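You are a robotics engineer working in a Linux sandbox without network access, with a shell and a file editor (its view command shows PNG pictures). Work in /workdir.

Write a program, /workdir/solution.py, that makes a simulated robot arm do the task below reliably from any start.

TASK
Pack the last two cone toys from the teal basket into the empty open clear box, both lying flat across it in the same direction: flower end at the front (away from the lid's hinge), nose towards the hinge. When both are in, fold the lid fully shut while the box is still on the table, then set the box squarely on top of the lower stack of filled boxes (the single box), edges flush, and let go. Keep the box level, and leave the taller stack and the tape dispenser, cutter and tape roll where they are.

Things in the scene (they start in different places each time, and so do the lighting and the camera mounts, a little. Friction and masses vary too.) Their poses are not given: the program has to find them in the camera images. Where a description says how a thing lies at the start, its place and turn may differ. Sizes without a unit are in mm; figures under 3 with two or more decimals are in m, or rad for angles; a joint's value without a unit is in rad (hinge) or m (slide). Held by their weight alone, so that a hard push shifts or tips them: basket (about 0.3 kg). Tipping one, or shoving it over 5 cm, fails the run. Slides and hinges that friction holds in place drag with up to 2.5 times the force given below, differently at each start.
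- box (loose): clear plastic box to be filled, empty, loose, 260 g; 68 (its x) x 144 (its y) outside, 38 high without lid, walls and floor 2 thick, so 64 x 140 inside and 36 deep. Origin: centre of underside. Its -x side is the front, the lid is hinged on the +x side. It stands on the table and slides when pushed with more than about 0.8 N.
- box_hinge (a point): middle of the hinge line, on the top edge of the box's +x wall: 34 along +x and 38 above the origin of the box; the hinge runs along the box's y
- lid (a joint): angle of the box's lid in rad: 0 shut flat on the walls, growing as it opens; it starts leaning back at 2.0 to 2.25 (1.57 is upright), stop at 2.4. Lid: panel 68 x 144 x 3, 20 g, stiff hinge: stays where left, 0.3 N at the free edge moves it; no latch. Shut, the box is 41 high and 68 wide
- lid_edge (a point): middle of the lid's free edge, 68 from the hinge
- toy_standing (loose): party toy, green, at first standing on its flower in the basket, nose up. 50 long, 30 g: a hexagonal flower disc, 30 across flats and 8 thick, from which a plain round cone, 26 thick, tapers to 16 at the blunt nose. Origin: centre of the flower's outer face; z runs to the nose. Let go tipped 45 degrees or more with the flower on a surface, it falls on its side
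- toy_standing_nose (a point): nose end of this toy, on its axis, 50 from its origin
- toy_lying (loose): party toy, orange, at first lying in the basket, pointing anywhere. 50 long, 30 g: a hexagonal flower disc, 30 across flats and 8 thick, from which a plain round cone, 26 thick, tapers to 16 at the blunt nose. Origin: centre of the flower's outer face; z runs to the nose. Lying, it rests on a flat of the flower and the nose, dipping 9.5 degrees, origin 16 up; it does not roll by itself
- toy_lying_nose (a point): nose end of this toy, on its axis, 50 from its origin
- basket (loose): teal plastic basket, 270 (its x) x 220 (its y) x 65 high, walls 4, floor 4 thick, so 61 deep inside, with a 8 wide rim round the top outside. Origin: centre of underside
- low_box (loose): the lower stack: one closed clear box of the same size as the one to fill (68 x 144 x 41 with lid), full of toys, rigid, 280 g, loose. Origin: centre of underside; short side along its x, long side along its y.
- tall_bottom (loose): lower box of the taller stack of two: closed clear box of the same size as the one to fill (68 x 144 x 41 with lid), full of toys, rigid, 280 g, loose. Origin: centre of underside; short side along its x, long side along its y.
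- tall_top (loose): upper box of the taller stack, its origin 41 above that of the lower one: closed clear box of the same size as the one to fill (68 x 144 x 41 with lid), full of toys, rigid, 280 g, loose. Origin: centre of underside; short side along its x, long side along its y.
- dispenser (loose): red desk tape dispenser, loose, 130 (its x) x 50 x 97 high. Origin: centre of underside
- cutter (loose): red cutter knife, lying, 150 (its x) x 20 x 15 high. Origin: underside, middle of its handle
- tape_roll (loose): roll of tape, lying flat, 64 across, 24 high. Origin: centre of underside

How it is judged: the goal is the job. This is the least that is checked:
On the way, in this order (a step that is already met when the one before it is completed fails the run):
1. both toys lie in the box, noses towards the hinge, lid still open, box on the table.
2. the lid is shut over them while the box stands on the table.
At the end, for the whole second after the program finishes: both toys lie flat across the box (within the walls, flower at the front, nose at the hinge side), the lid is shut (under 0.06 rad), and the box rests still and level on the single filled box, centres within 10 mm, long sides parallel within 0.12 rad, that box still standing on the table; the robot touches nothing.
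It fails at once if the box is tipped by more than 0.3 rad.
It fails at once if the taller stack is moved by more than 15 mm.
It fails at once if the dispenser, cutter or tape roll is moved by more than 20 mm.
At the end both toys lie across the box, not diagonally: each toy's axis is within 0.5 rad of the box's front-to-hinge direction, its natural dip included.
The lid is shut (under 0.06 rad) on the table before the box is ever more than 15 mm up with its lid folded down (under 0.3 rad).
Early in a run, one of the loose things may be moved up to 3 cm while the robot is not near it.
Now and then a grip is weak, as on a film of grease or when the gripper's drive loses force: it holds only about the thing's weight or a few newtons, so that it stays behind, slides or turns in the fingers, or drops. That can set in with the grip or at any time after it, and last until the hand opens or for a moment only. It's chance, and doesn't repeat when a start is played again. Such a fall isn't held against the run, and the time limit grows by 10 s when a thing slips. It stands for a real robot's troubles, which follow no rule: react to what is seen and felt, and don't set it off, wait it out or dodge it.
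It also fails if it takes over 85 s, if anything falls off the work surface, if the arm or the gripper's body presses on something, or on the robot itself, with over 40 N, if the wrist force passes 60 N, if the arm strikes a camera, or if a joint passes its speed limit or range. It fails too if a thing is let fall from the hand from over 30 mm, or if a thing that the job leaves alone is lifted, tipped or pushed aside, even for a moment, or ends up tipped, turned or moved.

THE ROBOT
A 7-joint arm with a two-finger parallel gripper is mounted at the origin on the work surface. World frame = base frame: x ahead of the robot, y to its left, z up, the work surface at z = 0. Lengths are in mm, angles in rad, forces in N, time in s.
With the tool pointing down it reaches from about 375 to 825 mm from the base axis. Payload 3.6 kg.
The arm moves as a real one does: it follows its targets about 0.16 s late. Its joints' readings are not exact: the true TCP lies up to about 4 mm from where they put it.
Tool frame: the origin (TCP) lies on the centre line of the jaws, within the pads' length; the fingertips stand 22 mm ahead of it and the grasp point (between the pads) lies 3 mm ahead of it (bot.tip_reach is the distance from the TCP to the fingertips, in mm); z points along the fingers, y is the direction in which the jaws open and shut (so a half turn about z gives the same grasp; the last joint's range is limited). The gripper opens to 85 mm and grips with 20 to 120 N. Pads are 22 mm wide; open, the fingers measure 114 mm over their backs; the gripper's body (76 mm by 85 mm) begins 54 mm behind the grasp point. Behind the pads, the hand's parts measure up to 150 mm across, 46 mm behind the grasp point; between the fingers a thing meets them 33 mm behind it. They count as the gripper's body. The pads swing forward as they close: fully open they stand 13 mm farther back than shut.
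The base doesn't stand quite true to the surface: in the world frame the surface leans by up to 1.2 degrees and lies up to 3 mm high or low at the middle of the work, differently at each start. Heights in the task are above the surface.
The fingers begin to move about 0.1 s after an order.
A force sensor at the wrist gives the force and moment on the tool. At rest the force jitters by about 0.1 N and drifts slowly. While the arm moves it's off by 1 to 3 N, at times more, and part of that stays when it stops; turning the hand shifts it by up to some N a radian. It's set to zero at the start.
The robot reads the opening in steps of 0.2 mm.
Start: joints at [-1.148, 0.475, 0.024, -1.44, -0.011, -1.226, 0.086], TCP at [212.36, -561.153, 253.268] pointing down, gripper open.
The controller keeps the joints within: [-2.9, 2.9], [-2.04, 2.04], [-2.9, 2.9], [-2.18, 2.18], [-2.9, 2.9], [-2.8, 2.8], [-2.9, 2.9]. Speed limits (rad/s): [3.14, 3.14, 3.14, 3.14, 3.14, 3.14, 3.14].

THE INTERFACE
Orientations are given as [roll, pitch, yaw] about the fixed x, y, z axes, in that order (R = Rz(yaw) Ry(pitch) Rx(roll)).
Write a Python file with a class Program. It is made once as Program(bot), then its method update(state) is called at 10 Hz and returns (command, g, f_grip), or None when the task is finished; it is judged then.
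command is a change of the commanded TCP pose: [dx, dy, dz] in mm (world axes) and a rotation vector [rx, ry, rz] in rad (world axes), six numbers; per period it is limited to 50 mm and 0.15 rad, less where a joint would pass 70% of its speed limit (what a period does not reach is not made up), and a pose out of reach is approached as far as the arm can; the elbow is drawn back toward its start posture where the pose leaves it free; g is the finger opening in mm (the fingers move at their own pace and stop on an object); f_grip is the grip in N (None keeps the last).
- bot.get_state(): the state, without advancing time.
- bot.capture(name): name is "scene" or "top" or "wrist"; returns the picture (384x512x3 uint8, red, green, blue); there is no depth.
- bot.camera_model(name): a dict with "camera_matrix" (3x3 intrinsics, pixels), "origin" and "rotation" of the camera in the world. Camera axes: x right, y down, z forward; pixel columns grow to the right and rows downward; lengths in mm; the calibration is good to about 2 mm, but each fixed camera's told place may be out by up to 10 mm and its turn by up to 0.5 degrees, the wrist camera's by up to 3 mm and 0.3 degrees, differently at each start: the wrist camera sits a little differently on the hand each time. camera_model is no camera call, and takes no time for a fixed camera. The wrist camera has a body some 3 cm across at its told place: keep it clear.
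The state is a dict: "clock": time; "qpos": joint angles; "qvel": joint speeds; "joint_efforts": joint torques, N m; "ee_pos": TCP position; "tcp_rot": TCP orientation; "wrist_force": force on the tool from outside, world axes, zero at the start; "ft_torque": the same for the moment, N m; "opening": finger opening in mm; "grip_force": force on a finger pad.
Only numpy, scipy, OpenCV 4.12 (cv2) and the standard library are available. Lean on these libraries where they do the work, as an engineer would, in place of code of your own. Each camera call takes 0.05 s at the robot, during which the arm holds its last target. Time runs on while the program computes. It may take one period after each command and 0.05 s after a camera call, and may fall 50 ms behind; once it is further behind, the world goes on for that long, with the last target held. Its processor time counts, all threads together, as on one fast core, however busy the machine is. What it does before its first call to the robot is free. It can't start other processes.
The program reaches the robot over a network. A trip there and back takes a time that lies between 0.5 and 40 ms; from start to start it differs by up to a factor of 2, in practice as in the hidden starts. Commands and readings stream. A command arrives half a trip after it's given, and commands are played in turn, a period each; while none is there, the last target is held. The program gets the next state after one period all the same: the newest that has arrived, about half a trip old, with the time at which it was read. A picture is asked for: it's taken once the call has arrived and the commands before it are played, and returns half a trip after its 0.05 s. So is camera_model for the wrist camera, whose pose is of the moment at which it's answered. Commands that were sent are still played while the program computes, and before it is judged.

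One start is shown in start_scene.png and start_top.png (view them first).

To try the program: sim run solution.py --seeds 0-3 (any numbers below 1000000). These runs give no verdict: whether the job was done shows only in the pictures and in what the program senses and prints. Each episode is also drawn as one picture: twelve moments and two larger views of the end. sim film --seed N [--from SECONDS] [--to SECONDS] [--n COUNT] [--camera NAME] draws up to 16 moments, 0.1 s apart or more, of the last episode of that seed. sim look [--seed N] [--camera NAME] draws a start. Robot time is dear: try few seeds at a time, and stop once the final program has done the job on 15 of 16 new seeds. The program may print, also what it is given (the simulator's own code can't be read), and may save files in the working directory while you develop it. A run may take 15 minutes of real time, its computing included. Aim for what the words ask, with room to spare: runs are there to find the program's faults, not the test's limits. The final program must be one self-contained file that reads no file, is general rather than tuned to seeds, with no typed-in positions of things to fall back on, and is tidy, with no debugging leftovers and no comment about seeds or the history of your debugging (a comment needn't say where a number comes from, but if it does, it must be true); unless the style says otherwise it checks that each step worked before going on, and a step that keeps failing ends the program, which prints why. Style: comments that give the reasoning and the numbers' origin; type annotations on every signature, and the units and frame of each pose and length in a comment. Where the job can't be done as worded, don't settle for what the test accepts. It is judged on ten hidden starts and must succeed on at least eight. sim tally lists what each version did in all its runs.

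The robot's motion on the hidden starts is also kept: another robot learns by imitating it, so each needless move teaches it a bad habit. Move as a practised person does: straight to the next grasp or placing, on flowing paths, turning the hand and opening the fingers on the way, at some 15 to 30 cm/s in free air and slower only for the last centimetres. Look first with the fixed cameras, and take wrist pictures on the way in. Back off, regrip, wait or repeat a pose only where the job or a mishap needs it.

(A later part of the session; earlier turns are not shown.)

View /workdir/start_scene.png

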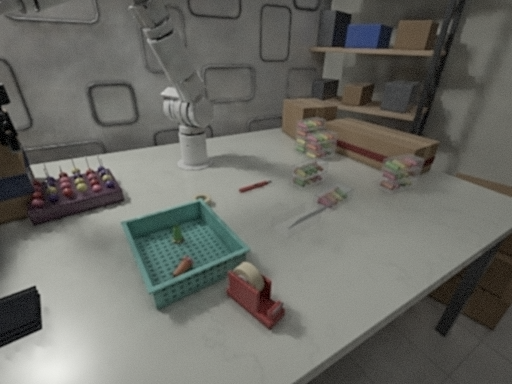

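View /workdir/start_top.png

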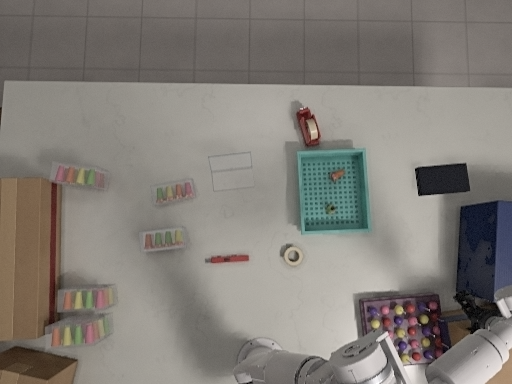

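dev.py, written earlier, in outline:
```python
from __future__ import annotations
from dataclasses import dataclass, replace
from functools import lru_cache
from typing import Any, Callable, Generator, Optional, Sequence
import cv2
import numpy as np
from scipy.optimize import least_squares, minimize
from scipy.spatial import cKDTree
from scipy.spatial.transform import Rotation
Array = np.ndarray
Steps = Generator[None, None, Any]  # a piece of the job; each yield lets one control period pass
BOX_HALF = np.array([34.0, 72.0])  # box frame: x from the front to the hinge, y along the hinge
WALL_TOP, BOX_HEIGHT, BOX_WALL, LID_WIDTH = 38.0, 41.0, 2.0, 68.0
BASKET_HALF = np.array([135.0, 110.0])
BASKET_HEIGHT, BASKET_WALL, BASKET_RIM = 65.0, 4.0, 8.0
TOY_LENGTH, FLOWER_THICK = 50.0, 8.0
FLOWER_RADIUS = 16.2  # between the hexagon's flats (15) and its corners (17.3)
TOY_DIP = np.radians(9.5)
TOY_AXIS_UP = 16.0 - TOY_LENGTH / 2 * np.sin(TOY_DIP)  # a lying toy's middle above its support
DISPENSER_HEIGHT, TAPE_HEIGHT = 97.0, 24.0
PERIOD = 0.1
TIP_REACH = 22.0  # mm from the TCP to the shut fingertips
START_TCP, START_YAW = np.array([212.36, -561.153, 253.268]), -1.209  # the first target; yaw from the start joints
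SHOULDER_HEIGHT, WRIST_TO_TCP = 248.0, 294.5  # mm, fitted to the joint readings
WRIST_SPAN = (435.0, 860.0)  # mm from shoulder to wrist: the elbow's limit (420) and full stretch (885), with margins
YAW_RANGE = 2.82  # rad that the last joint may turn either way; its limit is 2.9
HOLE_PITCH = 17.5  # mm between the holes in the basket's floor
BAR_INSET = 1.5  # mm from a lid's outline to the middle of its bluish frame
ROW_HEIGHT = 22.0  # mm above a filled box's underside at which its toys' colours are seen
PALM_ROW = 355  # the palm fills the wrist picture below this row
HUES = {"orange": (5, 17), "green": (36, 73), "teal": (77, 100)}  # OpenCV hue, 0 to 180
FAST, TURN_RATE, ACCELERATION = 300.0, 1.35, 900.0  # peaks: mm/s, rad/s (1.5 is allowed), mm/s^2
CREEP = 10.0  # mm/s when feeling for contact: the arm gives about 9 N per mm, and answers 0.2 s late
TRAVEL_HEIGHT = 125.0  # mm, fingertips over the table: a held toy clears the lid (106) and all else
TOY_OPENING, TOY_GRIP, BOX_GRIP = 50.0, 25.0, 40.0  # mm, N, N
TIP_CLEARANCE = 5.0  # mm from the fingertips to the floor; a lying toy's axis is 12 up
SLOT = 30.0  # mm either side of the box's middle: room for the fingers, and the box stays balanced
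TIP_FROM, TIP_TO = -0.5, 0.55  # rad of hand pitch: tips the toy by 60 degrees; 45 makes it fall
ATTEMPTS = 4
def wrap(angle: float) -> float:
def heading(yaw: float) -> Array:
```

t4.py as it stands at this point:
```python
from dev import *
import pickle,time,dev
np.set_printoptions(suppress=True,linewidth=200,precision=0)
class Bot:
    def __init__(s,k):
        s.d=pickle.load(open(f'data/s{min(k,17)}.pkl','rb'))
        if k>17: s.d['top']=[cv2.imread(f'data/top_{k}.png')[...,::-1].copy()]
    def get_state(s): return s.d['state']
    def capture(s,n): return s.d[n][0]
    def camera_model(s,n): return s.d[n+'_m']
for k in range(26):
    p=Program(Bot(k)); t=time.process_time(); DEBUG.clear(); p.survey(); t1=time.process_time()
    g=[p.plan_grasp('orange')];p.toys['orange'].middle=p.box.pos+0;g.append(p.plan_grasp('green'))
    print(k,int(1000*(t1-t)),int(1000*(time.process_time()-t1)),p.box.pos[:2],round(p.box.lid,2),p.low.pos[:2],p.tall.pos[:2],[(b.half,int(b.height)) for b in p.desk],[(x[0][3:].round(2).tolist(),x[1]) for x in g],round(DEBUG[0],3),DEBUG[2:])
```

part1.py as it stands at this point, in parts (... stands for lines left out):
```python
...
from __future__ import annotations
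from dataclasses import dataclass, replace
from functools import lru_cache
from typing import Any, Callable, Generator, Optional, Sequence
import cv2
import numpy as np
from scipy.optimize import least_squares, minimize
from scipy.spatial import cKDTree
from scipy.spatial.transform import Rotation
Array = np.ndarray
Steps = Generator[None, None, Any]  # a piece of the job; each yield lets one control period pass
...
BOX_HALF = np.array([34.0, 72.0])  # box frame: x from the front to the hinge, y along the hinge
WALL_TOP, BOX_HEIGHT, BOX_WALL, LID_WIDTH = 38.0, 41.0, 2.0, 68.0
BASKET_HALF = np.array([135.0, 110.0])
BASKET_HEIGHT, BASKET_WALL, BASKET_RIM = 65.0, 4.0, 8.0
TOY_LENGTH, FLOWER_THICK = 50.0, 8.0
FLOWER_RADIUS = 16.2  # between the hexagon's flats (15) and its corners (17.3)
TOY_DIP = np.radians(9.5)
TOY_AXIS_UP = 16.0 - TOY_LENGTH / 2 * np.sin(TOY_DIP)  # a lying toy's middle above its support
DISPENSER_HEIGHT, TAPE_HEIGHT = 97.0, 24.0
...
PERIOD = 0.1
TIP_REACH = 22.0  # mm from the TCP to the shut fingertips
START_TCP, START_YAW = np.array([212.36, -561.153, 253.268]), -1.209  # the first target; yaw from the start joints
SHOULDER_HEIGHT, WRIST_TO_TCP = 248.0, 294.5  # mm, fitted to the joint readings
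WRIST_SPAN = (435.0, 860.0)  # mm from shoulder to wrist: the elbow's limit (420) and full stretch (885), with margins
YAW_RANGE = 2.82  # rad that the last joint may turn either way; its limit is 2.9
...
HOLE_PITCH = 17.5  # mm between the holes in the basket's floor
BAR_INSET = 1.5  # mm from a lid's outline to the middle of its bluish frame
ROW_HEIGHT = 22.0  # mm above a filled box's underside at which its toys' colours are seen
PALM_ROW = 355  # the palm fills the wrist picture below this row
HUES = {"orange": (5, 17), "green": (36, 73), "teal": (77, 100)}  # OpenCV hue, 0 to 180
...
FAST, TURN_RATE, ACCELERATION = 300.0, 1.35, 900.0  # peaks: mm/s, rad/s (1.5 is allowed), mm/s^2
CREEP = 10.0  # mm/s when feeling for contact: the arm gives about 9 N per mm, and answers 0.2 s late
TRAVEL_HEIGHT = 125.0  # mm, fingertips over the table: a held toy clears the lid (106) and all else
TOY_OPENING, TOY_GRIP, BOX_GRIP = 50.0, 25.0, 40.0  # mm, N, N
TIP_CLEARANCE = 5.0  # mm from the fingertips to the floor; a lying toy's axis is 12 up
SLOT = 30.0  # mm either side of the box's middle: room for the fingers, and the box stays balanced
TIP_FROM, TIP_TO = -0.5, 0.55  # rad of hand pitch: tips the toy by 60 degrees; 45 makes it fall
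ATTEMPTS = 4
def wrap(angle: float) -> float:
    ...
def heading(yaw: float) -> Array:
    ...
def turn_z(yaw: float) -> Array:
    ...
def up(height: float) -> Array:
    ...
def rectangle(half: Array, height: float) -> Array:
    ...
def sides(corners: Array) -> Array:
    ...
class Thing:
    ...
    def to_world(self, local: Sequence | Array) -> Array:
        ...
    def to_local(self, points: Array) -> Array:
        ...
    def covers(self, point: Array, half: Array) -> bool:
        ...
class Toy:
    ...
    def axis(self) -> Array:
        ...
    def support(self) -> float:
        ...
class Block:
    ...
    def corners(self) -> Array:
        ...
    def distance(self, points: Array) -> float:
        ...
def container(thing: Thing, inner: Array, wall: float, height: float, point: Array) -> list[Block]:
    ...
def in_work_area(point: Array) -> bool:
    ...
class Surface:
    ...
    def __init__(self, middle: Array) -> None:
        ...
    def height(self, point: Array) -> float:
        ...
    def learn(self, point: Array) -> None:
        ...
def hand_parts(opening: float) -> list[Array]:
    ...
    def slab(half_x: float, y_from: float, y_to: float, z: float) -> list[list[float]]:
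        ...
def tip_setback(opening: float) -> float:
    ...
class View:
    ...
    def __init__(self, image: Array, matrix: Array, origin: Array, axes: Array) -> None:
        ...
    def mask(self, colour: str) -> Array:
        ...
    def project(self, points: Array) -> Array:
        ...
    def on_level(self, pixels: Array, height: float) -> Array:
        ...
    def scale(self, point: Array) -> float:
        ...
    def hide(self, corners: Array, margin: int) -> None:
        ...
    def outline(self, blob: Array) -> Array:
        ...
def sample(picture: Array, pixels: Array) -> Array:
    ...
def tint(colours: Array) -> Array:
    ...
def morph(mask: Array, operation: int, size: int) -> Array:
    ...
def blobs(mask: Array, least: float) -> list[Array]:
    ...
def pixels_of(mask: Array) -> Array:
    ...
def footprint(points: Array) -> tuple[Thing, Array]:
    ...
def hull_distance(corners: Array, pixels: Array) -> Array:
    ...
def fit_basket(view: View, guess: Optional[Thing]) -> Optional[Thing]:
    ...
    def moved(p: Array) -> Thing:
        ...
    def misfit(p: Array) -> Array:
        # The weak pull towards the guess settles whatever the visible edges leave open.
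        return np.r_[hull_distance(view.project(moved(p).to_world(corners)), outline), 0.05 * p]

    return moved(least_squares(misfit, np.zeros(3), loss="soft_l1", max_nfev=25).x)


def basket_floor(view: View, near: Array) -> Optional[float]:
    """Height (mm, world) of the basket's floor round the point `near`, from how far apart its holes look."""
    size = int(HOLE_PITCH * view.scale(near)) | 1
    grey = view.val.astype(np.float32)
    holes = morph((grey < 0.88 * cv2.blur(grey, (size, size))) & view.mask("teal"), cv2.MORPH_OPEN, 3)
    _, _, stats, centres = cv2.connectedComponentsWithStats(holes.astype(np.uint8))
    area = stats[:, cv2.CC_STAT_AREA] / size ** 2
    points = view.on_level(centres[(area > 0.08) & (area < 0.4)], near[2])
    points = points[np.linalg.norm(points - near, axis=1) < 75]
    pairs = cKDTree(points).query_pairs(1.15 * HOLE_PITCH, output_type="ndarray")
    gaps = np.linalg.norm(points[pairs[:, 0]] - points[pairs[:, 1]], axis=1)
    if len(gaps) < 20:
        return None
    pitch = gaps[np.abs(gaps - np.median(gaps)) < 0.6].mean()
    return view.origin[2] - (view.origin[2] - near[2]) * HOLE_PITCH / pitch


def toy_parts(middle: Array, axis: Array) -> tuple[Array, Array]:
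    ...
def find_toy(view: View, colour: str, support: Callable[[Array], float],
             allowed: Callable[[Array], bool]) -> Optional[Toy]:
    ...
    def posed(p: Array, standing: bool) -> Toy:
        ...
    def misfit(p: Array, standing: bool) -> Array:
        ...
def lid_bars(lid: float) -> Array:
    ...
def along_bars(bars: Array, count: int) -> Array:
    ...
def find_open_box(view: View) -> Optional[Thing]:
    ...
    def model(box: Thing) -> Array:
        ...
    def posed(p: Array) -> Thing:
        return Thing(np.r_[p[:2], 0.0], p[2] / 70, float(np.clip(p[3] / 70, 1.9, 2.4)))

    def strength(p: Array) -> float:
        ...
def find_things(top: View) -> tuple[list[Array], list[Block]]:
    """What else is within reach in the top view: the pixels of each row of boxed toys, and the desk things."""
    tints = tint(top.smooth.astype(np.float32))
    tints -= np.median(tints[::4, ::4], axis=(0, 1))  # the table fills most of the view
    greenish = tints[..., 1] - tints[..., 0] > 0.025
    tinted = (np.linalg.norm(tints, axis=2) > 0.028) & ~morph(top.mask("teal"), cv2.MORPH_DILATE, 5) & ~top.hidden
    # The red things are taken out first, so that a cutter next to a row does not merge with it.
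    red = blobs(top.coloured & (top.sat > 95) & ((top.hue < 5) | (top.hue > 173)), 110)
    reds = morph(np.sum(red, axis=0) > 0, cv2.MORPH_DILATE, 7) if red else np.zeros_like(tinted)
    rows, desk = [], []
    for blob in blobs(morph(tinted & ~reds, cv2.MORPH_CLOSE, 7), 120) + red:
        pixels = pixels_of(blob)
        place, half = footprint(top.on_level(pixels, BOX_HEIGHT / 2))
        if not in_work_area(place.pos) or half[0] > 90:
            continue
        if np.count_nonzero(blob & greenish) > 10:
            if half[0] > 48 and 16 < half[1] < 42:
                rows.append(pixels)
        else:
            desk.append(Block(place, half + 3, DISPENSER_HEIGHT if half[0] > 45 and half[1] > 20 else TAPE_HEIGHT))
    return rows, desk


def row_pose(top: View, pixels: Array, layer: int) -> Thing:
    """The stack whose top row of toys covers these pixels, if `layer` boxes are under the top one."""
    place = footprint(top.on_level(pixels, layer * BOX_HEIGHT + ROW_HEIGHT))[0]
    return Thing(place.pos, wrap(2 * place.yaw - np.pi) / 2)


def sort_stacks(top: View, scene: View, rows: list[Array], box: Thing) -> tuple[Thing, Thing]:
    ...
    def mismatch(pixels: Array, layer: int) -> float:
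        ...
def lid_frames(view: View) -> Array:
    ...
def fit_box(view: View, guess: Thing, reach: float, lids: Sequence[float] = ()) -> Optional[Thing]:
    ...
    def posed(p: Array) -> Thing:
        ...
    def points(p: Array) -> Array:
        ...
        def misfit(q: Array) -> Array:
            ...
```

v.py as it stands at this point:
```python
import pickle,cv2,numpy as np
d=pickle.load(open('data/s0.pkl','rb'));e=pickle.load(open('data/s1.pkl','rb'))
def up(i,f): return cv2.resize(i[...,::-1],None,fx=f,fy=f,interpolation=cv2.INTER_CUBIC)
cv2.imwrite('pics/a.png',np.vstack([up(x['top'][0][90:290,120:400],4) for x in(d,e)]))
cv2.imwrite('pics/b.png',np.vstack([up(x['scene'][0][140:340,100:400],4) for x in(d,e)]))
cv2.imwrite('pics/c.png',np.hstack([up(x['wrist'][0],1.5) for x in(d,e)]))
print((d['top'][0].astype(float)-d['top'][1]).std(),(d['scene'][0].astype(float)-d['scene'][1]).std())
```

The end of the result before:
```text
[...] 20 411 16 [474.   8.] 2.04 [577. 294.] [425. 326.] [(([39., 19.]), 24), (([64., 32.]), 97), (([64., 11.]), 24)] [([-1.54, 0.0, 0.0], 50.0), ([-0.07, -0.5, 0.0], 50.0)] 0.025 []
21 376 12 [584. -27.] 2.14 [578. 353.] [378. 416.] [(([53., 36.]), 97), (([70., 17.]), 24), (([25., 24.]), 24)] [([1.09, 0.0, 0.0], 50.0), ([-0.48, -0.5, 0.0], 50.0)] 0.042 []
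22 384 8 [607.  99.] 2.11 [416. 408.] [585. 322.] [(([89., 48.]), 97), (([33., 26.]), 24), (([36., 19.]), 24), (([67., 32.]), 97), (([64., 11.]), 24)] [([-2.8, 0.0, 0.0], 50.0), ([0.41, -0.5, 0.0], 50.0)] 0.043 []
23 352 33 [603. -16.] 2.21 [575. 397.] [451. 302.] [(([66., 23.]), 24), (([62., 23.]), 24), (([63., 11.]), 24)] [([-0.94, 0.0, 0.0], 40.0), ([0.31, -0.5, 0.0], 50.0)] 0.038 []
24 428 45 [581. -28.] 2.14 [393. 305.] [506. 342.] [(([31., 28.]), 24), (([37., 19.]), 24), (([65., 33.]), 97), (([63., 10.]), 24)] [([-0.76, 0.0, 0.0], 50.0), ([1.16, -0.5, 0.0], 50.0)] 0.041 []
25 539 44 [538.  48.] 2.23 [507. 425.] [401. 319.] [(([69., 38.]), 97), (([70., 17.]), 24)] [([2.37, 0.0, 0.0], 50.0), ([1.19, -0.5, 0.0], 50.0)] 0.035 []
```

```bash
cd /workdir; python3 - <<'E'
s=open('/workdir/part1.py').read()
a=s.index("    # The red things are taken out first"); b=s.index("def row_pose")
s=s[:a]+'''    # The red things are left out at first, so that a cutter next to a row does not merge with it.
    red = sum(blobs(top.coloured & (top.sat > 95) & ((top.hue < 5) | (top.hue > 173)), 110), np.zeros_like(tinted))
    rows, desk = [], []
    for blob in blobs(morph(tinted & ~morph(red, cv2.MORPH_DILATE, 7), cv2.MORPH_CLOSE, 7), 150):
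        place, half = footprint(top.on_level(pixels_of(blob), ROW_HEIGHT))
        if in_work_area(place.pos) and 48 < half[0] < 85 and 16 < half[1] < 42 and np.sum(blob & greenish) > 10:
            rows.append(pixels_of(blob))
            tinted &= ~morph(blob, cv2.MORPH_DILATE, 5)
    for blob in blobs(morph(tinted, cv2.MORPH_CLOSE, 5), 110):
        place, half = footprint(top.on_level(pixels_of(blob), ROW_HEIGHT))
        if in_work_area(place.pos) and half[0] < 90:  # only the dispenser is both long and wide
            desk.append(Block(place, half, DISPENSER_HEIGHT if half[0] > 45 and half[1] > 22 else TAPE_HEIGHT))
    return rows, desk


'''+s[b:]
s=s.replace("np.clip(p[3] / 70, 1.9, 2.4)","np.clip(p[3] / 70, 2.0, 2.3)")
open('/workdir/part1.py','w').write(s)
E
cat > dbg.py <<'E'


import pickle, time, traceback
np.set_printoptions(suppress=True, linewidth=200, precision=2)
REC={'log':[],'views':[],'ev':[]}; ARM=[]
def _wrap(name):
    f=globals()[name]
    def g(view,*a,**k):
        n=len(DEBUG); t=time.process_time(); r=f(view,*a,**k)
        if hasattr(view,'idx'):
            import copy
            REC['views'][view.idx]['fits'].append((name,copy.deepcopy(r.__dict__) if hasattr(r,'__dict__') else r))
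            print('   v%d %s %dms'%(view.idx,name,1000*(time.process_time()-t)), *( [np.round(x,2) for x in r.__dict__.values()] if hasattr(r,'__dict__') else [r]), str(DEBUG[n:]).replace('array','').replace(', dtype=float32','')); del DEBUG[n:]
        return r
    globals()[name]=g
for _n in ('fit_box','find_toy','basket_floor'): _wrap(_n)
_look,_from=Arm.look,Arm.look_from
def _rec(self,v,name):
    v.idx=len(REC['views']); REC['views'].append(dict(im=v.image,K=v.matrix,o=v.origin,R=v.axes,hidden=v.hidden.copy(),t=self.state['clock'],fits=[],name=name,pose=self.pose(),opening=self.state['opening']))
def look(self):
    v,p=_look(self); _rec(self,v,'wrist'); print('%.1f look'%self.state['clock'],p); return v,p
def look_from(self,n):
    v=_from(self,n); _rec(self,v,n); return v
Arm.look,Arm.look_from=look,look_from
_P=Program
class Program(_P):
    def update(self,s):
        try: r=super().update(s)
        except Exception: print(traceback.format_exc()); r=None
        if DEBUG: print('   dbg %.1f'%s['clock'],str(DEBUG).replace('np.float64','')); DEBUG.clear()
        REC['log'].append(dict(s,sent=self.arm.sent.copy(),pose=self.arm.pose(s),g=self.arm.opening))
        if r is None:
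            for n in('top','scene'): self.arm.look_from(n)
            k='%.0f_%.0f'%(REC['log'][0]['ee_pos'][0]*100,time.time()%1e5); print('REC',k)
            pickle.dump(REC,open('/workdir/data/r_%s.pkl'%k,'wb'))
        return r
E
cat > run.sh <<'E'
#!/bin/bash
# usage: run.sh seeds [extra file]
cd /workdir; cat part1.py part2.py > dev.py; cat dev.py dbg.py $2 > devrun.py
sim run devrun.py --seeds $1 > o.txt; cat o.txt >> all.txt
python3 - <<'P'
import re,os
t=open('/workdir/o.txt').read()
for blk in re.split(r'(?=^seed \d+: )',t,flags=re.M):
    m=re.match(r'seed (\d+):',blk);k=re.search(r'REC (\S+)',blk)
    if m and k: os.rename(f'/workdir/data/r_{k[1]}.pkl',f'/workdir/data/r{m[1]}.pkl')
P
cat o.txt
E
chmod +x run.sh
cat > show.py <<'E'
from dev import *
import pickle,sys
def poly(img,v,pts,c): cv2.polylines(img,[np.int32(np.clip(v.project(pts),-2000,2000)*16)],True,c,1,cv2.LINE_AA,4)
out=[]
for k in sys.argv[1].split(','):
  R=pickle.load(open(f'data/r{k}.pkl','rb'))
  sel=[int(x) for x in sys.argv[2].split(',')] if len(sys.argv)>2 else None
  for i,d in enumerate(R['views']):
    if (sel is None and d['name']!='wrist') or (sel and i not in sel and i-len(R['views']) not in sel): continue
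    v=View(d['im'],d['K'],d['o'],d['R']); img=d['im'][...,::-1].copy()
    for n,f in d['fits']:
        if n=='fit_box' and f: x=Thing(**f); poly(img,v,x.to_world(lid_bars(x.lid)[:,0]),(0,0,255)); poly(img,v,x.to_world(rectangle(BOX_HALF,0)),(0,200,200))
        if n=='find_toy' and f:
            x=Toy(**f)
            for q in toy_parts(x.middle,x.axis()): poly(img,v,q[cv2.convexHull(v.project(q).astype('f4'),returnPoints=False)[:,0]],(255,0,0))
    out.append(cv2.putText(img,f"s{k} v{i} {d['t']:.1f}",(5,20),0,.7,(0,0,255),2))
out+=[out[0]*0]*(-len(out)%4)
cv2.imwrite('pics/a.png',np.vstack([np.hstack(out[r:r+4]) for r in range(0,len(out),4)]))
E
cat part1.py part2.py > dev.py; OMP_NUM_THREADS=1 python3 t4.py | sed 's/array//g' | cut -c1-200; ./run.sh 0; python3 show.py 0
```

View /workdir/pics/a.png

```text
0 517 43 [505. 114.] 2.19 [651. 256.] [485. 342.] [(([84., 45.]), 97), (([72., 38.]), 97), (([68., 15.]), 24)] [([-3.11, 0.0, 0.0], 50.0), ([-1.99, -0.5, 0.0], 50.0)] 0.038 []
1 375 63 [485.  41.] 2.15 [505. 231.] [640. 298.] [(([82., 45.]), 97), (([71., 39.]), 97), (([68., 15.]), 24)] [([0.47, 0.0, 0.0], 50.0), ([-2.2, -0.5, 0.0], 50.0)] 0.038 []
2 377 42 [652.  19.] 2.26 [561. 235.] [449. 289.] [(([85., 45.]), 97), (([70., 38.]), 97), (([69., 16.]), 24)] [([-2.07, 0.0, 0.0], 50.0), ([-1.58, -0.5, 0.0], 50.0)] 0.045 []
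3 372 16 [640. -38.] 2.19 [399. 299.] [651. 264.] [(([85., 45.]), 97), (([70., 36.]), 97), (([68., 16.]), 24), (([26., 24.]), 24)] [([-0.02, 0.0, 0.0], 50.0), ([0.29, -0.5, 0.0], 50.0)] 0.045 []
4 365 28 [570.  -2.] 2.3 [602. 286.] [407. 319.] [(([85., 45.]), 97), (([72., 38.]), 97), (([68., 16.]), 24)] [([-0.15, 0.0, 0.0], 50.0), ([1.22, -0.5, 0.0], 50.0)] 0.024 []
5 369 8 [553.  85.] 2.18 [498. 278.] [614. 321.] [(([84., 45.]), 97), (([70., 40.]), 97), (([68., 15.]), 24), (([27., 25.]), 24)] [([-1.53, 0.0, 0.0], 50.0), ([0.15, -0.5, 0.0], 50.0)] 0.04 []
6 370 14 [603.   5.] 2.13 [495. 340.] [409. 170.] [(([69., 38.]), 97), (([66., 15.]), 24)] [([2.15, 0.0, 0.0], 50.0), ([0.04, -0.5, 0.0], 50.0)] 0.038 []
7 395 27 [516.  44.] 2.21 [645. 177.] [413. 302.] [(([84., 45.]), 97), (([72., 35.]), 97), (([69., 16.]), 24)] [([-1.33, 0.0, 0.0], 50.0), ([0.99, -0.5, 0.0], 50.0)] 0.04 []
8 379 8 [510.  57.] 2.22 [624. 303.] [464. 295.] [(([86., 45.]), 97), (([73., 35.]), 97), (([67., 15.]), 24)] [([-1.54, 0.0, 0.0], 50.0), ([-0.3, -0.5, 0.0], 50.0)] 0.03 []
9 372 9 [500. -33.] 2.25 [574. 370.] [462. 321.] [(([86., 44.]), 97), (([70., 39.]), 97), (([67., 15.]), 24)] [([-2.85, 0.0, 0.0], 50.0), ([-0.07, -0.5, 0.0], 50.0)] 0.035 []
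10 373 34 [540.  84.] 2.27 [610. 373.] [438. 341.] [(([84., 45.]), 97), (([68., 37.]), 97), (([66., 14.]), 24)] [([-1.18, 0.0, 0.0], 50.0), ([1.27, -0.5, 0.0], 50.0)] 0.037 []
11 370 8 [448.  58.] 2.22 [520. 353.] [407. 307.] [(([85., 45.]), 97), (([72., 39.]), 97), (([67., 15.]), 24)] [([0.03, 0.0, 0.0], 50.0), ([0.24, -0.5, 0.0], 50.0)] 0.018 []
12 371 15 [619.  33.] 2.28 [578. 248.] [424. 271.] [(([85., 45.]), 97), (([73., 34.]), 97), (([67., 15.]), 24)] [([0.36, 0.0, 0.0], 50.0), ([0.26, -0.5, 0.0], 50.0)] 0.041 []
13 345 7 [571. 144.] 2.06 [565. 376.] [433. 327.] [(([73., 38.]), 97), (([67., 14.]), 24)] [([2.23, 0.0, 0.0], 50.0), ([-0.06, -0.5, 0.0], 50.0)] 0.04 []
14 324 6 [618. 116.] 2.23 [522. 370.] [640. 342.] [(([86., 46.]), 97), (([70., 36.]), 97), (([67., 16.]), 24), (([30., 28.]), 24)] [([-2.97, 0.0, 0.0], 50.0), ([0.3, -0.5, 0.0], 50.0)] 0.041 []
15 294 7 [646.  64.] 2.12 [582. 402.] [446. 325.] [(([67., 14.]), 24)] [([2.22, 0.0, 0.0], 50.0), ([-0.2, -0.5, 0.0], 50.0)] 0.042 []
16 299 33 [522.  18.] 2.08 [657. 251.] [453. 289.] [(([86., 45.]), 97), (([69., 38.]), 97), (([68., 15.]), 24)] [([1.35, 0.0, 0.0], 50.0), ([-1.42, -0.5, 0.0], 50.0)] 0.039 []
17 289 5 [542. -55.] 2.22 [624. 308.] [441. 300.] [(([72., 35.]), 97), (([66., 12.]), 24)] [([0.75, 0.0, 0.0], 50.0), ([-0.3, -0.5, 0.0], 50.0)] 0.035 []
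18 262 7 [571. -63.] 2.28 [548. 232.] [423. 276.] [(([84., 44.]), 97), (([68., 38.]), 97), (([66., 15.]), 24)] [([1.29, 0.0, 0.0], 50.0), ([0.02, -0.5, 0.0], 50.0)] 0.026 []
19 324 42 [568.  63.] 2.17 [624. 379.] [322. 365.] [(([81., 43.]), 97), (([68., 37.]), 97), (([68., 15.]), 24)] [([-0.4, 0.12, 0.0], 50.0), ([0.83, -0.5, 0.0], 50.0)] 0.037 []
20 338 6 [474.   8.] 2.04 [577. 294.] [425. 326.] [(([69., 36.]), 97), (([67., 15.]), 24)] [([-1.54, 0.0, 0.0], 50.0), ([-0.07, -0.5, 0.0], 50.0)] 0.025 []
21 278 5 [584. -27.] 2.14 [578. 353.] [378. 416.] [(([81., 44.]), 97), (([70., 33.]), 97), (([67., 14.]), 24)] [([1.09, 0.0, 0.0], 50.0), ([-0.48, -0.5, 0.0], 50.0)] 0.042 []
22 264 6 [607.  99.] 2.11 [416. 408.] [585. 322.] [(([86., 45.]), 97), (([70., 37.]), 97), (([68., 16.]), 24), (([30., 23.]), 24)] [([-2.8, 0.0, 0.0], 50.0), ([0.41, -0.5, 0.0], 50.0)] 0.043 []
23 254 15 [603. -16.] 2.21 [575. 397.] [451. 302.] [(([82., 43.]), 97), (([66., 36.]), 97), (([68., 15.]), 24)] [([-0.94, 0.0, 0.0], 40.0), ([0.31, -0.5, 0.0], 50.0)] 0.038 []
24 273 27 [581. -28.] 2.14 [393. 305.] [506. 342.] [(([83., 44.]), 97), (([68., 37.]), 97), (([67., 14.]), 24), (([28., 25.]), 24)] [([-0.76, 0.0, 0.0], 50.0), ([1.16, -0.5, 0.0], 50.0)] 0.041 []
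25 274 20 [538.  48.] 2.23 [507. 425.] [401. 319.] [(([65., 35.]), 97), (([66., 14.]), 24)] [([2.37, 0.0, 0.0], 50.0), ([1.19, -0.5, 0.0], 50.0)] 0.035 []
seed 0: ran (1.72 s, 0.13 s of it while the program computed)
  peaks (forces smoothed over 0.04 s; joint_speed as a share of its limit): {'wrist_N': 0.14, 'joint_speed': 0.0}
  printed:
    Traceback (most recent call last):
    numpy._core._exceptions._UFuncOutputCastingError: Cannot cast ufunc 'multiply' output from dtype('float64') to dtype('bool') with casting rule 'same_kind'
    
    During handling of the above exception, another exception occurred:
    
    Traceback (most recent call last):
      File "/workdir/devrun.py", line 1290, in update
        try: r=super().update(s)
               ~~~~~~~~~~~~~~^^^
      File "/workdir/devrun.py", line 798, in update
        next(self.job)
        ~~~~^^^^^^^^^^
      File "/workdir/devrun.py", line 808, in run
        self.survey()
        ~~~~~~~~~~~^^
      File "/workdir/devrun.py", line 838, in survey
        self.toys = {colour: find_toy(top, colour, self.support, lambda p: basket.covers(p, BASKET_HALF))
                             ~~~~~~~~^^^^^^^^^^^^^^^^^^^^^^^^^^^^^^^^^^^^^^^^^^^^^^^^^^^^^^^^^^^^^^^^^^^^
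      File "/workdir/devrun.py", line 1275, in g
        print('   v%d %s %dms'%(view.idx,name,1000*(time.process_time()-t)), *( [np.round(x,2) for x in r.__dict__.values()] if hasattr(r,'__dict__') else [r]), str(DEBUG[n:]).replace('array','').replace(', dtype=float32','')); del DEBUG[n:]
                                                                                 ~~~~~~~~^^^^^
    numpy._core._exceptions._UFuncOutputCastingError: Cannot cast ufunc 'multiply' output from dtype('float64') to dtype('bool') with casting rule 'same_kind'
    
       dbg 0.0 [(0.037746310234069824), [-0.89, -0.92, -0.29, -0.75]]
    REC 21673_18964
1 run
Traceback (most recent call last):
  File "/workdir/show.py", line 17, in <module>
    out+=[out[0]*0]*(-len(out)%4)
          ~~~^^^
IndexError: list index out of range
```

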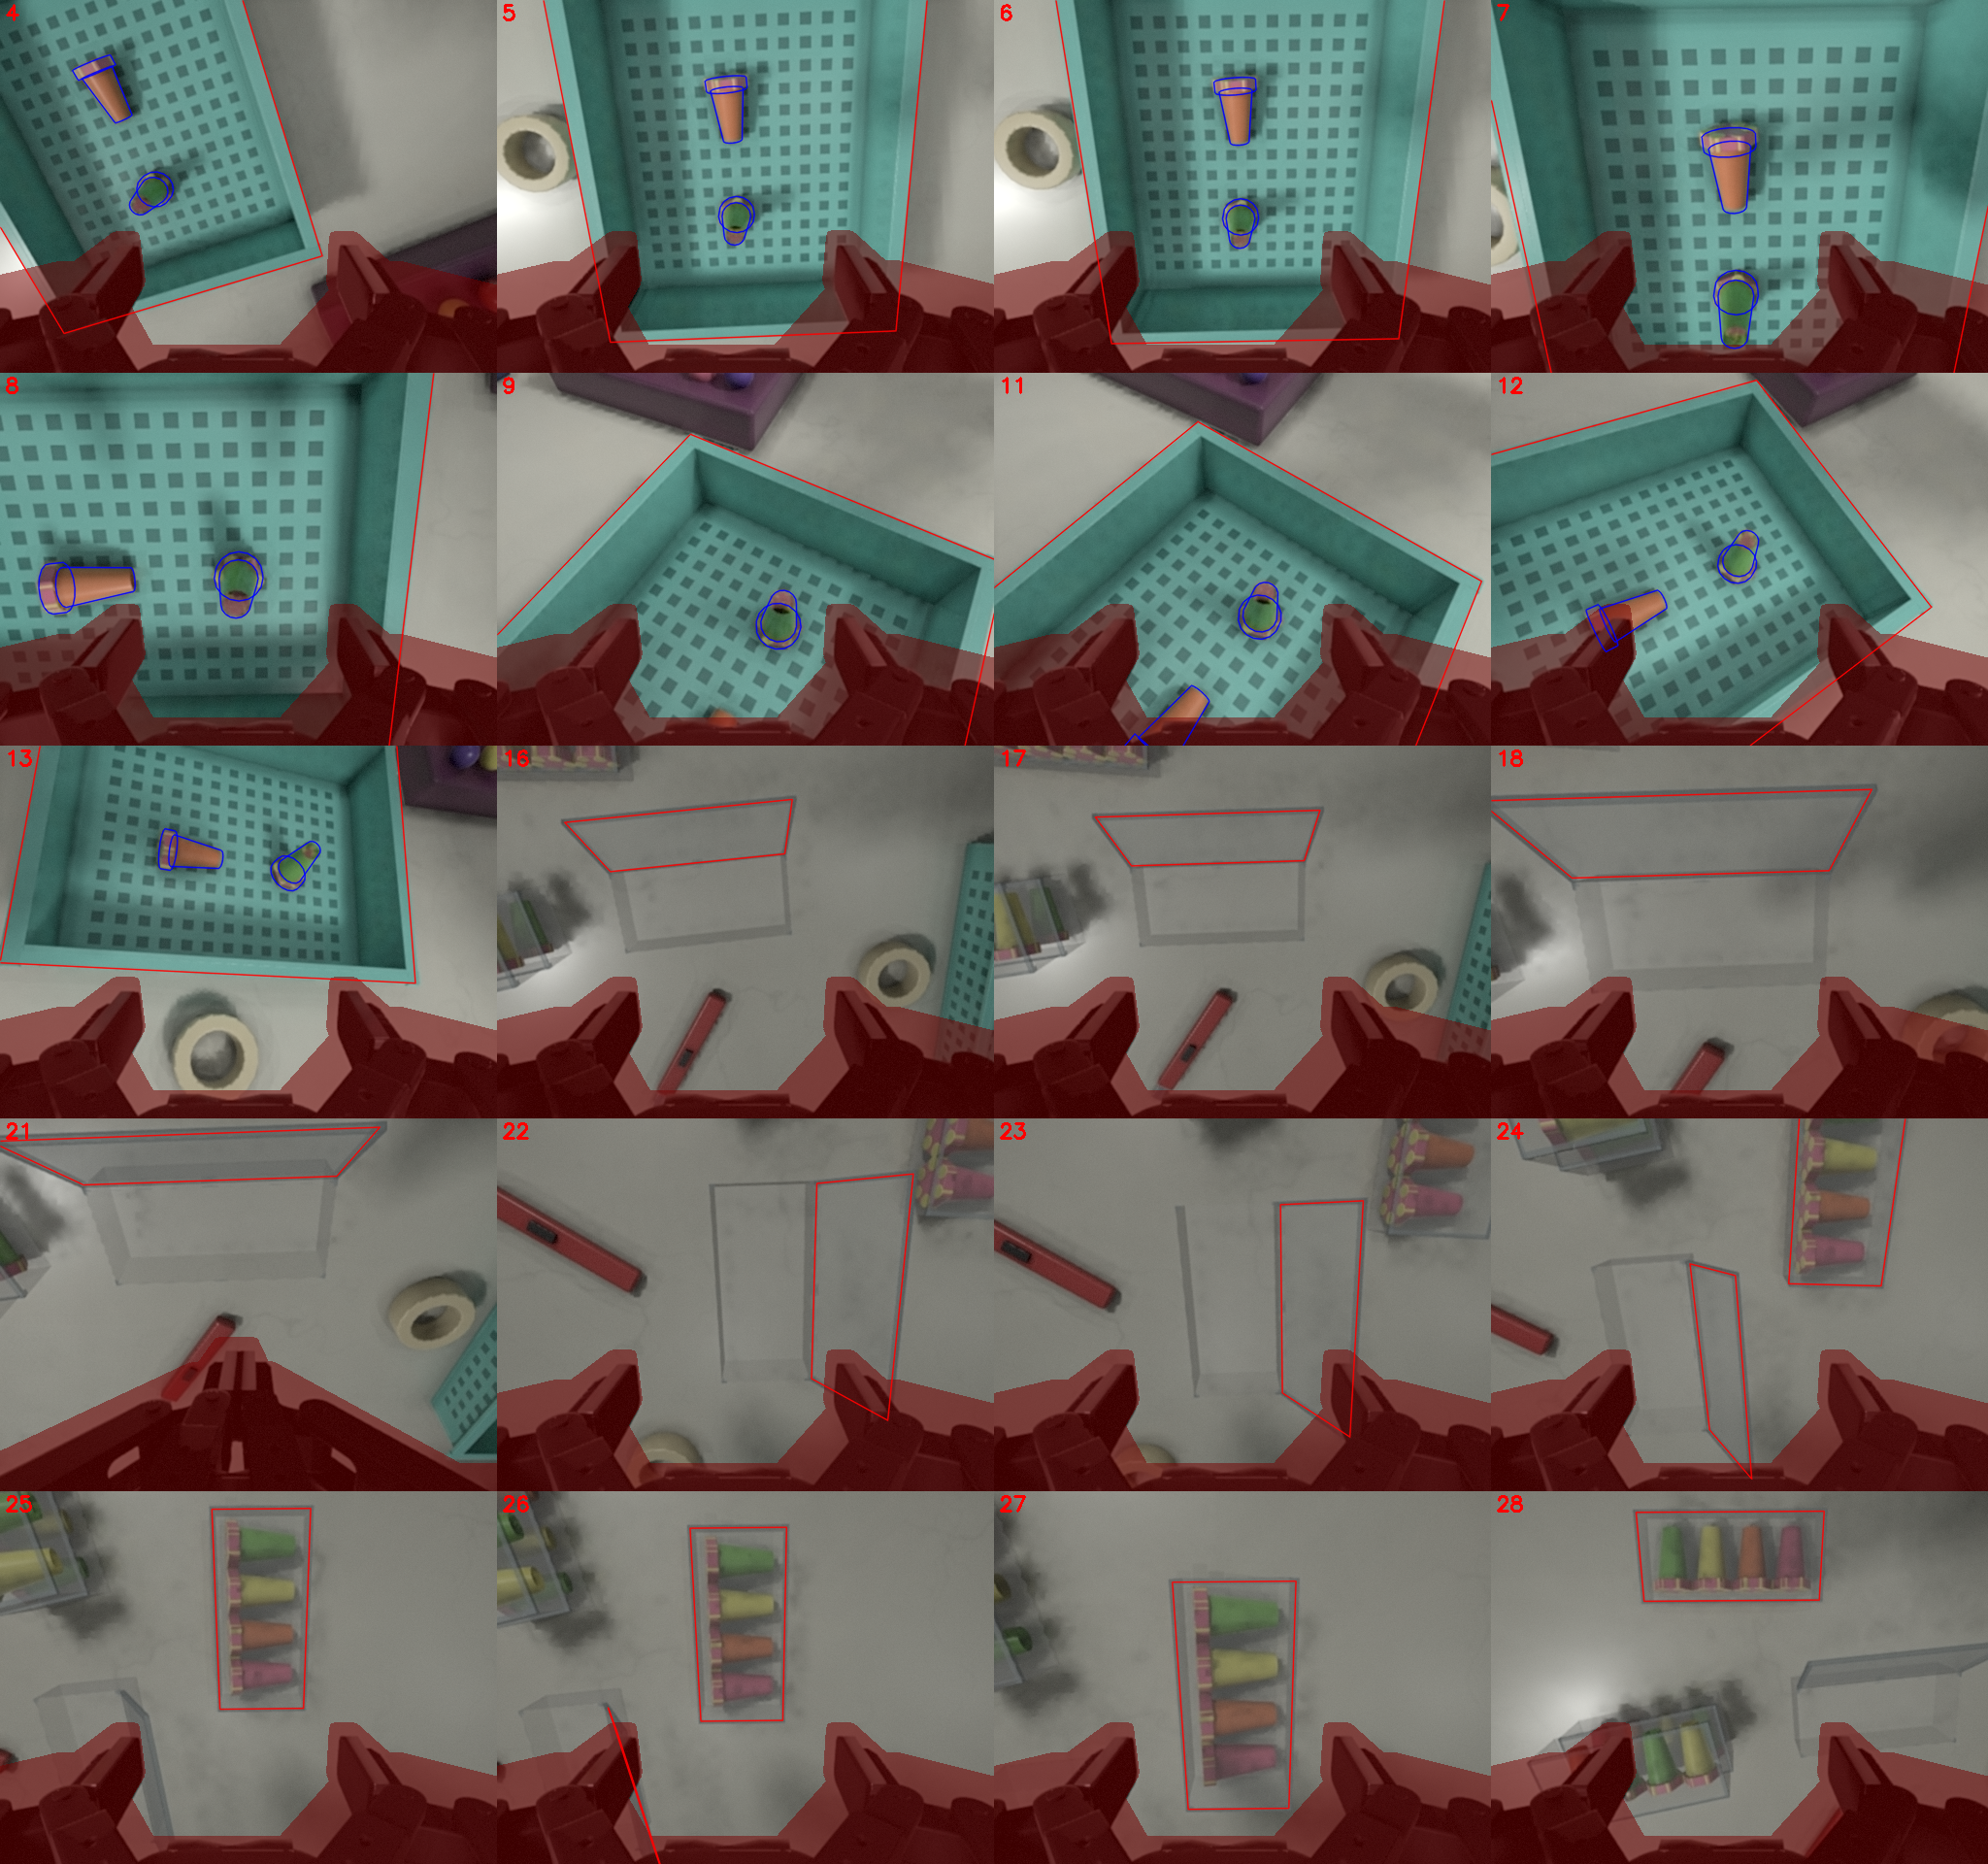

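```bash
cd /workdir; sed -i 's/np.round(x,2) for x in r/np.round(x*1.0,2) for x in r/' dbg.py; sed -i 's/for blob in blobs(morph(tinted, cv2.MORPH_CLOSE, 5), 110)/for blob in blobs(morph(morph(tinted, cv2.MORPH_OPEN, 3), cv2.MORPH_CLOSE, 5), 110)/' part1.py; ./run.sh 0; python3 show.py 0
```

View /workdir/pics/a.png

```text
seed 0: ran (39.36 s, 0.16 s of it while the program computed)
  peaks (forces smoothed over 0.04 s; joint_speed as a share of its limit): {'wrist_N': 17.14, 'joint_speed': 0.7}
  printed:
       v0 find_toy 7ms [ 466.77 -217.55   15.87] -3.11 0.0 []
       v0 find_toy 7ms [ 371.1  -217.01   15.87] -0.08 1.0 []
       dbg 0.0 [(0.037746310234069824), [-0.89, -0.91, -0.29, -0.75]]
    2.4 look [ 450.38 -238.93  135.14   -2.98    0.     -0.  ]
       v2 basket_floor 1ms 7.317527200963752 []
       v2 find_toy 35ms [ 462.91 -218.08   19.06] -3.07 0.0 [([11.9, 204.7, 356.4], 0.38)]
    8.1 look [501.46 132.7  128.39   0.    -0.01  -0.  ]
       v3 fit_box 59ms [508.35 124.13   7.76] 0.1 2.13 [(([6, 6, 0, 6]), ([0.06, 0.06, 0.02, 0.06]), 0.19)]
       dbg 8.2 [('held', (0.77))]
    10.2 look [505.6  153.94  91.61   0.1   -0.    -0.  ]
       v4 find_toy 48ms [504.3  152.54  21.63] 0.11 0.0 [([12.0, 261.4, 422.0], 0.35)]
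    12.2 look [ 387.11 -173.42  130.04    1.     -0.43    0.01]
       v5 basket_floor 1ms 6.9397313557477105 []
       v5 find_toy 52ms [ 367.67 -222.52   32.  ] 0.0 1.0 [([187.6, 115.2, 17.1], 0.44)]
    17.1 look [ 391.11 -224.71   50.88    1.13    0.14    0.01]
       v6 basket_floor 0ms 6.910910617906097 []
       v6 find_toy 39ms [ 390.83 -220.15   18.9 ] 1.13 0.0 [([20.8, 426.6, 407.6], 0.3)]
    20.8 look [496.56  56.96 132.17   0.21  -0.     0.  ]
       v8 fit_box 63ms [507.1  123.9    8.21] 0.09 2.15 [(([6, 5, 0, 6]), ([0.07, 0.05, 0.01, 0.06]), 0.18)]
       dbg 21.0 [('held', (0.72))]
    23.0 look [508.01  93.55  91.66   0.09   0.     0.  ]
       v9 find_toy 48ms [510.21  92.85  22.09] 0.1 0.0 [([6.3, 261.1, 422.7], 0.2)]
       v9 fit_box 14ms [508.77 124.42   9.03] 0.09 2.12 [(([6, 5, 1, 6]), ([0.07, 0.05, 0.02, 0.07]), 0.2)]
       v9 find_toy 27ms [504.65 152.33  22.9 ] 0.13 0.0 [([13.6, 132.9, 298.7], 0.33)]
       dbg 27.7 [('seat', (-2.123733480790797))]
    28.4 look [490.3  122.65  73.41   1.66  -0.    -0.  ]
       v10 fit_box 23ms [511.08 123.96   5.86] 0.1 0.0 [(([6, 6, 3, 4]), ([0.09, 0.07, 0.04, 0.06]), 0.19)]
    Trying to stack the box, at 30.3 s: the load slipped out of the fingers
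    31.5 look [510.02 124.05 131.44   1.66  -0.     0.  ]
       v11 fit_box 49ms [508.38 122.93   5.31] 0.1 0.0 [(([6, 6, 6, 6]), ([0.08, 0.06, 0.05, 0.05]), 0.17)]
    35.0 look [643.78 247.93  91.36   1.56  -0.    -0.  ]
       v12 fit_box 27ms [645.55 248.71  75.45] -0.0 0.0 [(([4, 6, 2, 0]), ([0.08, 0.08, 0.05, 0.  ]), 0.45)]
       v12 fit_box 32ms [647.3  276.92   8.54] 0.0 0.0 [(([2, 0, 5, 3]), ([0.03, 0.  , 0.07, 0.05]), 0.12)]
       dbg 36.6 [('seat', (0.11998754575063231))]
    37.9 look [644.67 275.66 124.35   1.56   0.     0.  ]
       v13 fit_box 27ms [646.41 276.22  49.16] -0.01 0.0 [(([6, 6, 4, 6]), ([0.07, 0.07, 0.04, 0.04]), 0.33)]
    Done at 37.9 s
    REC 21673_19059
seed 0 drawn, picture: /workdir/pics/film_22_0.png
1 run
```

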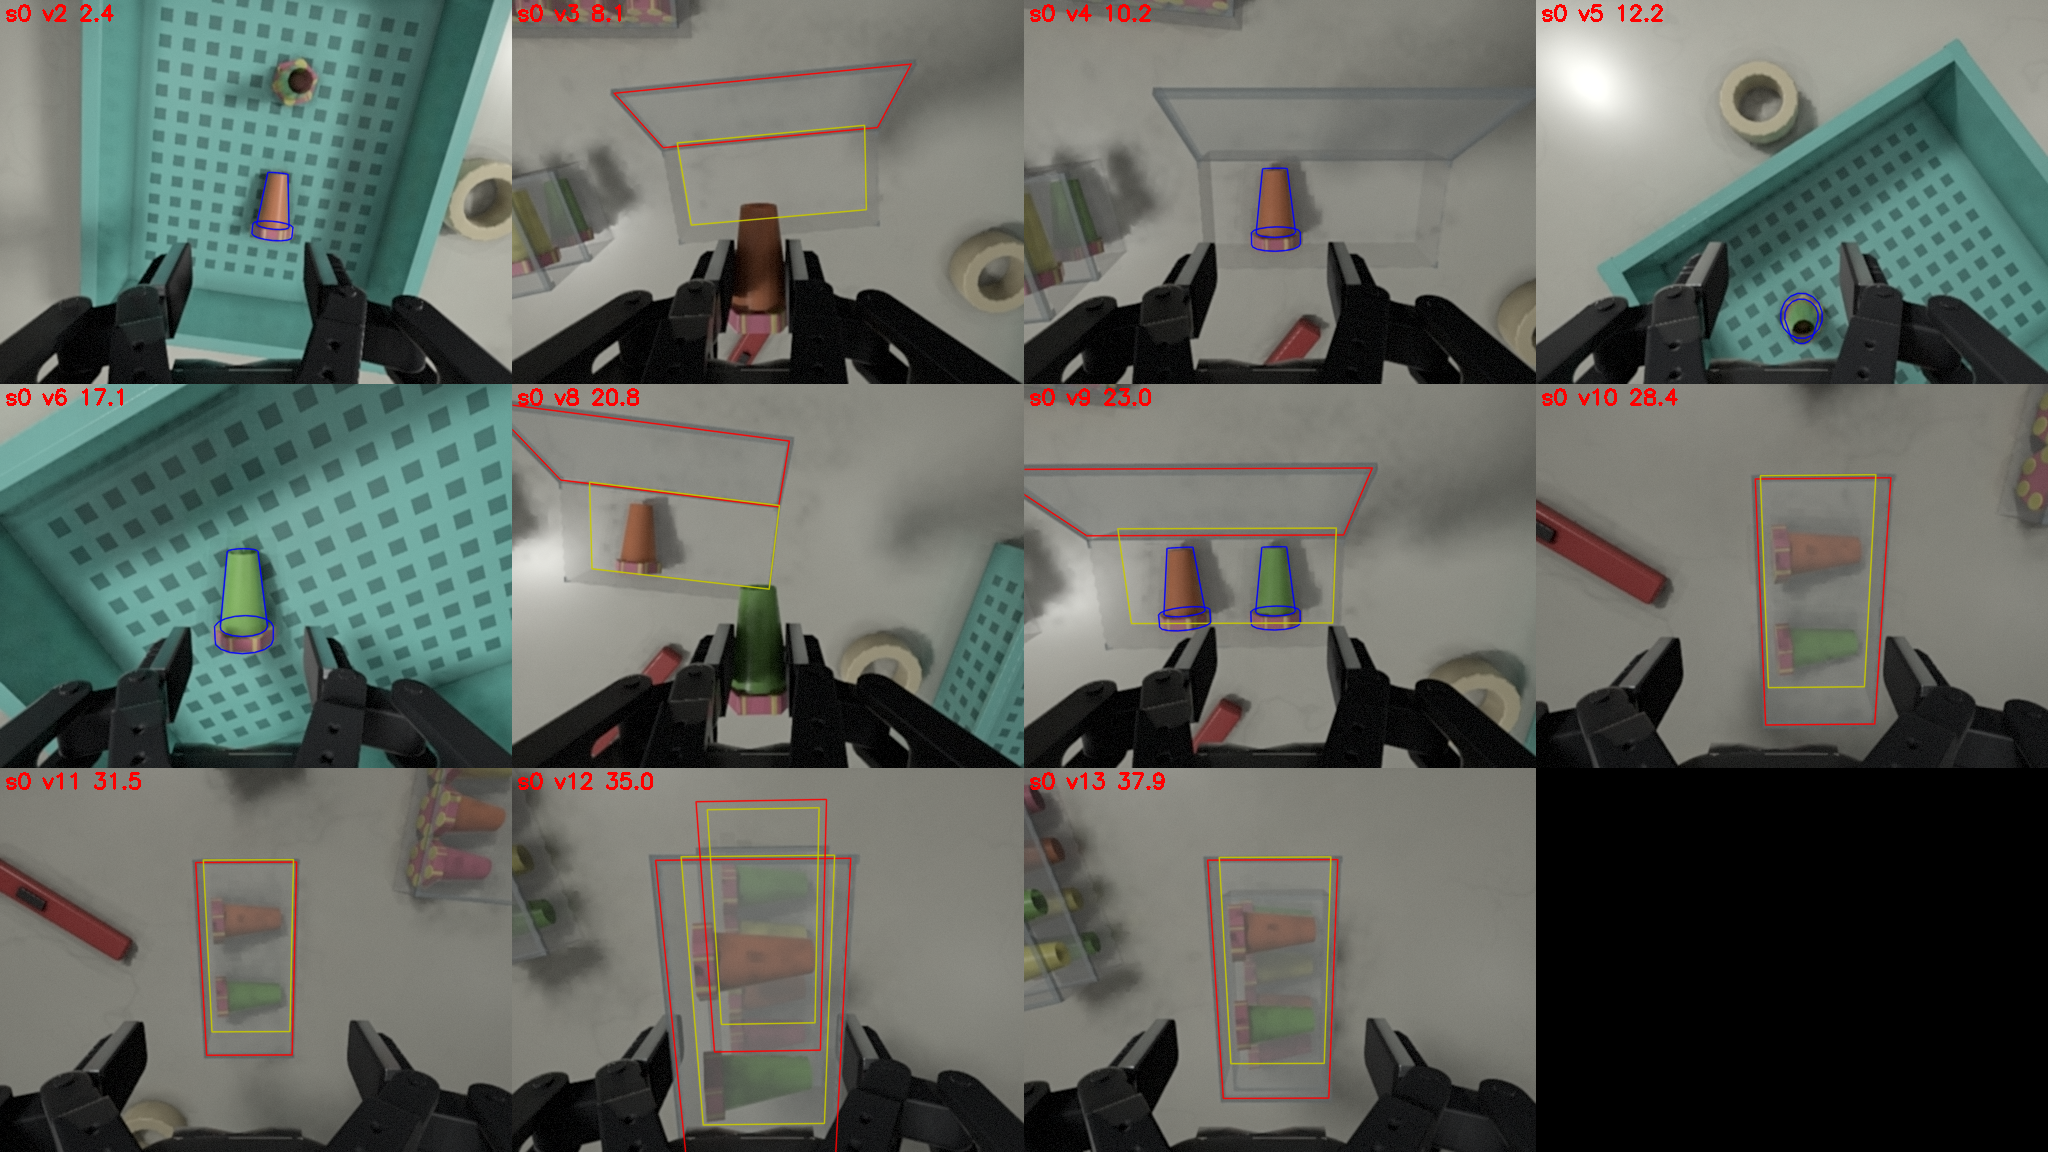

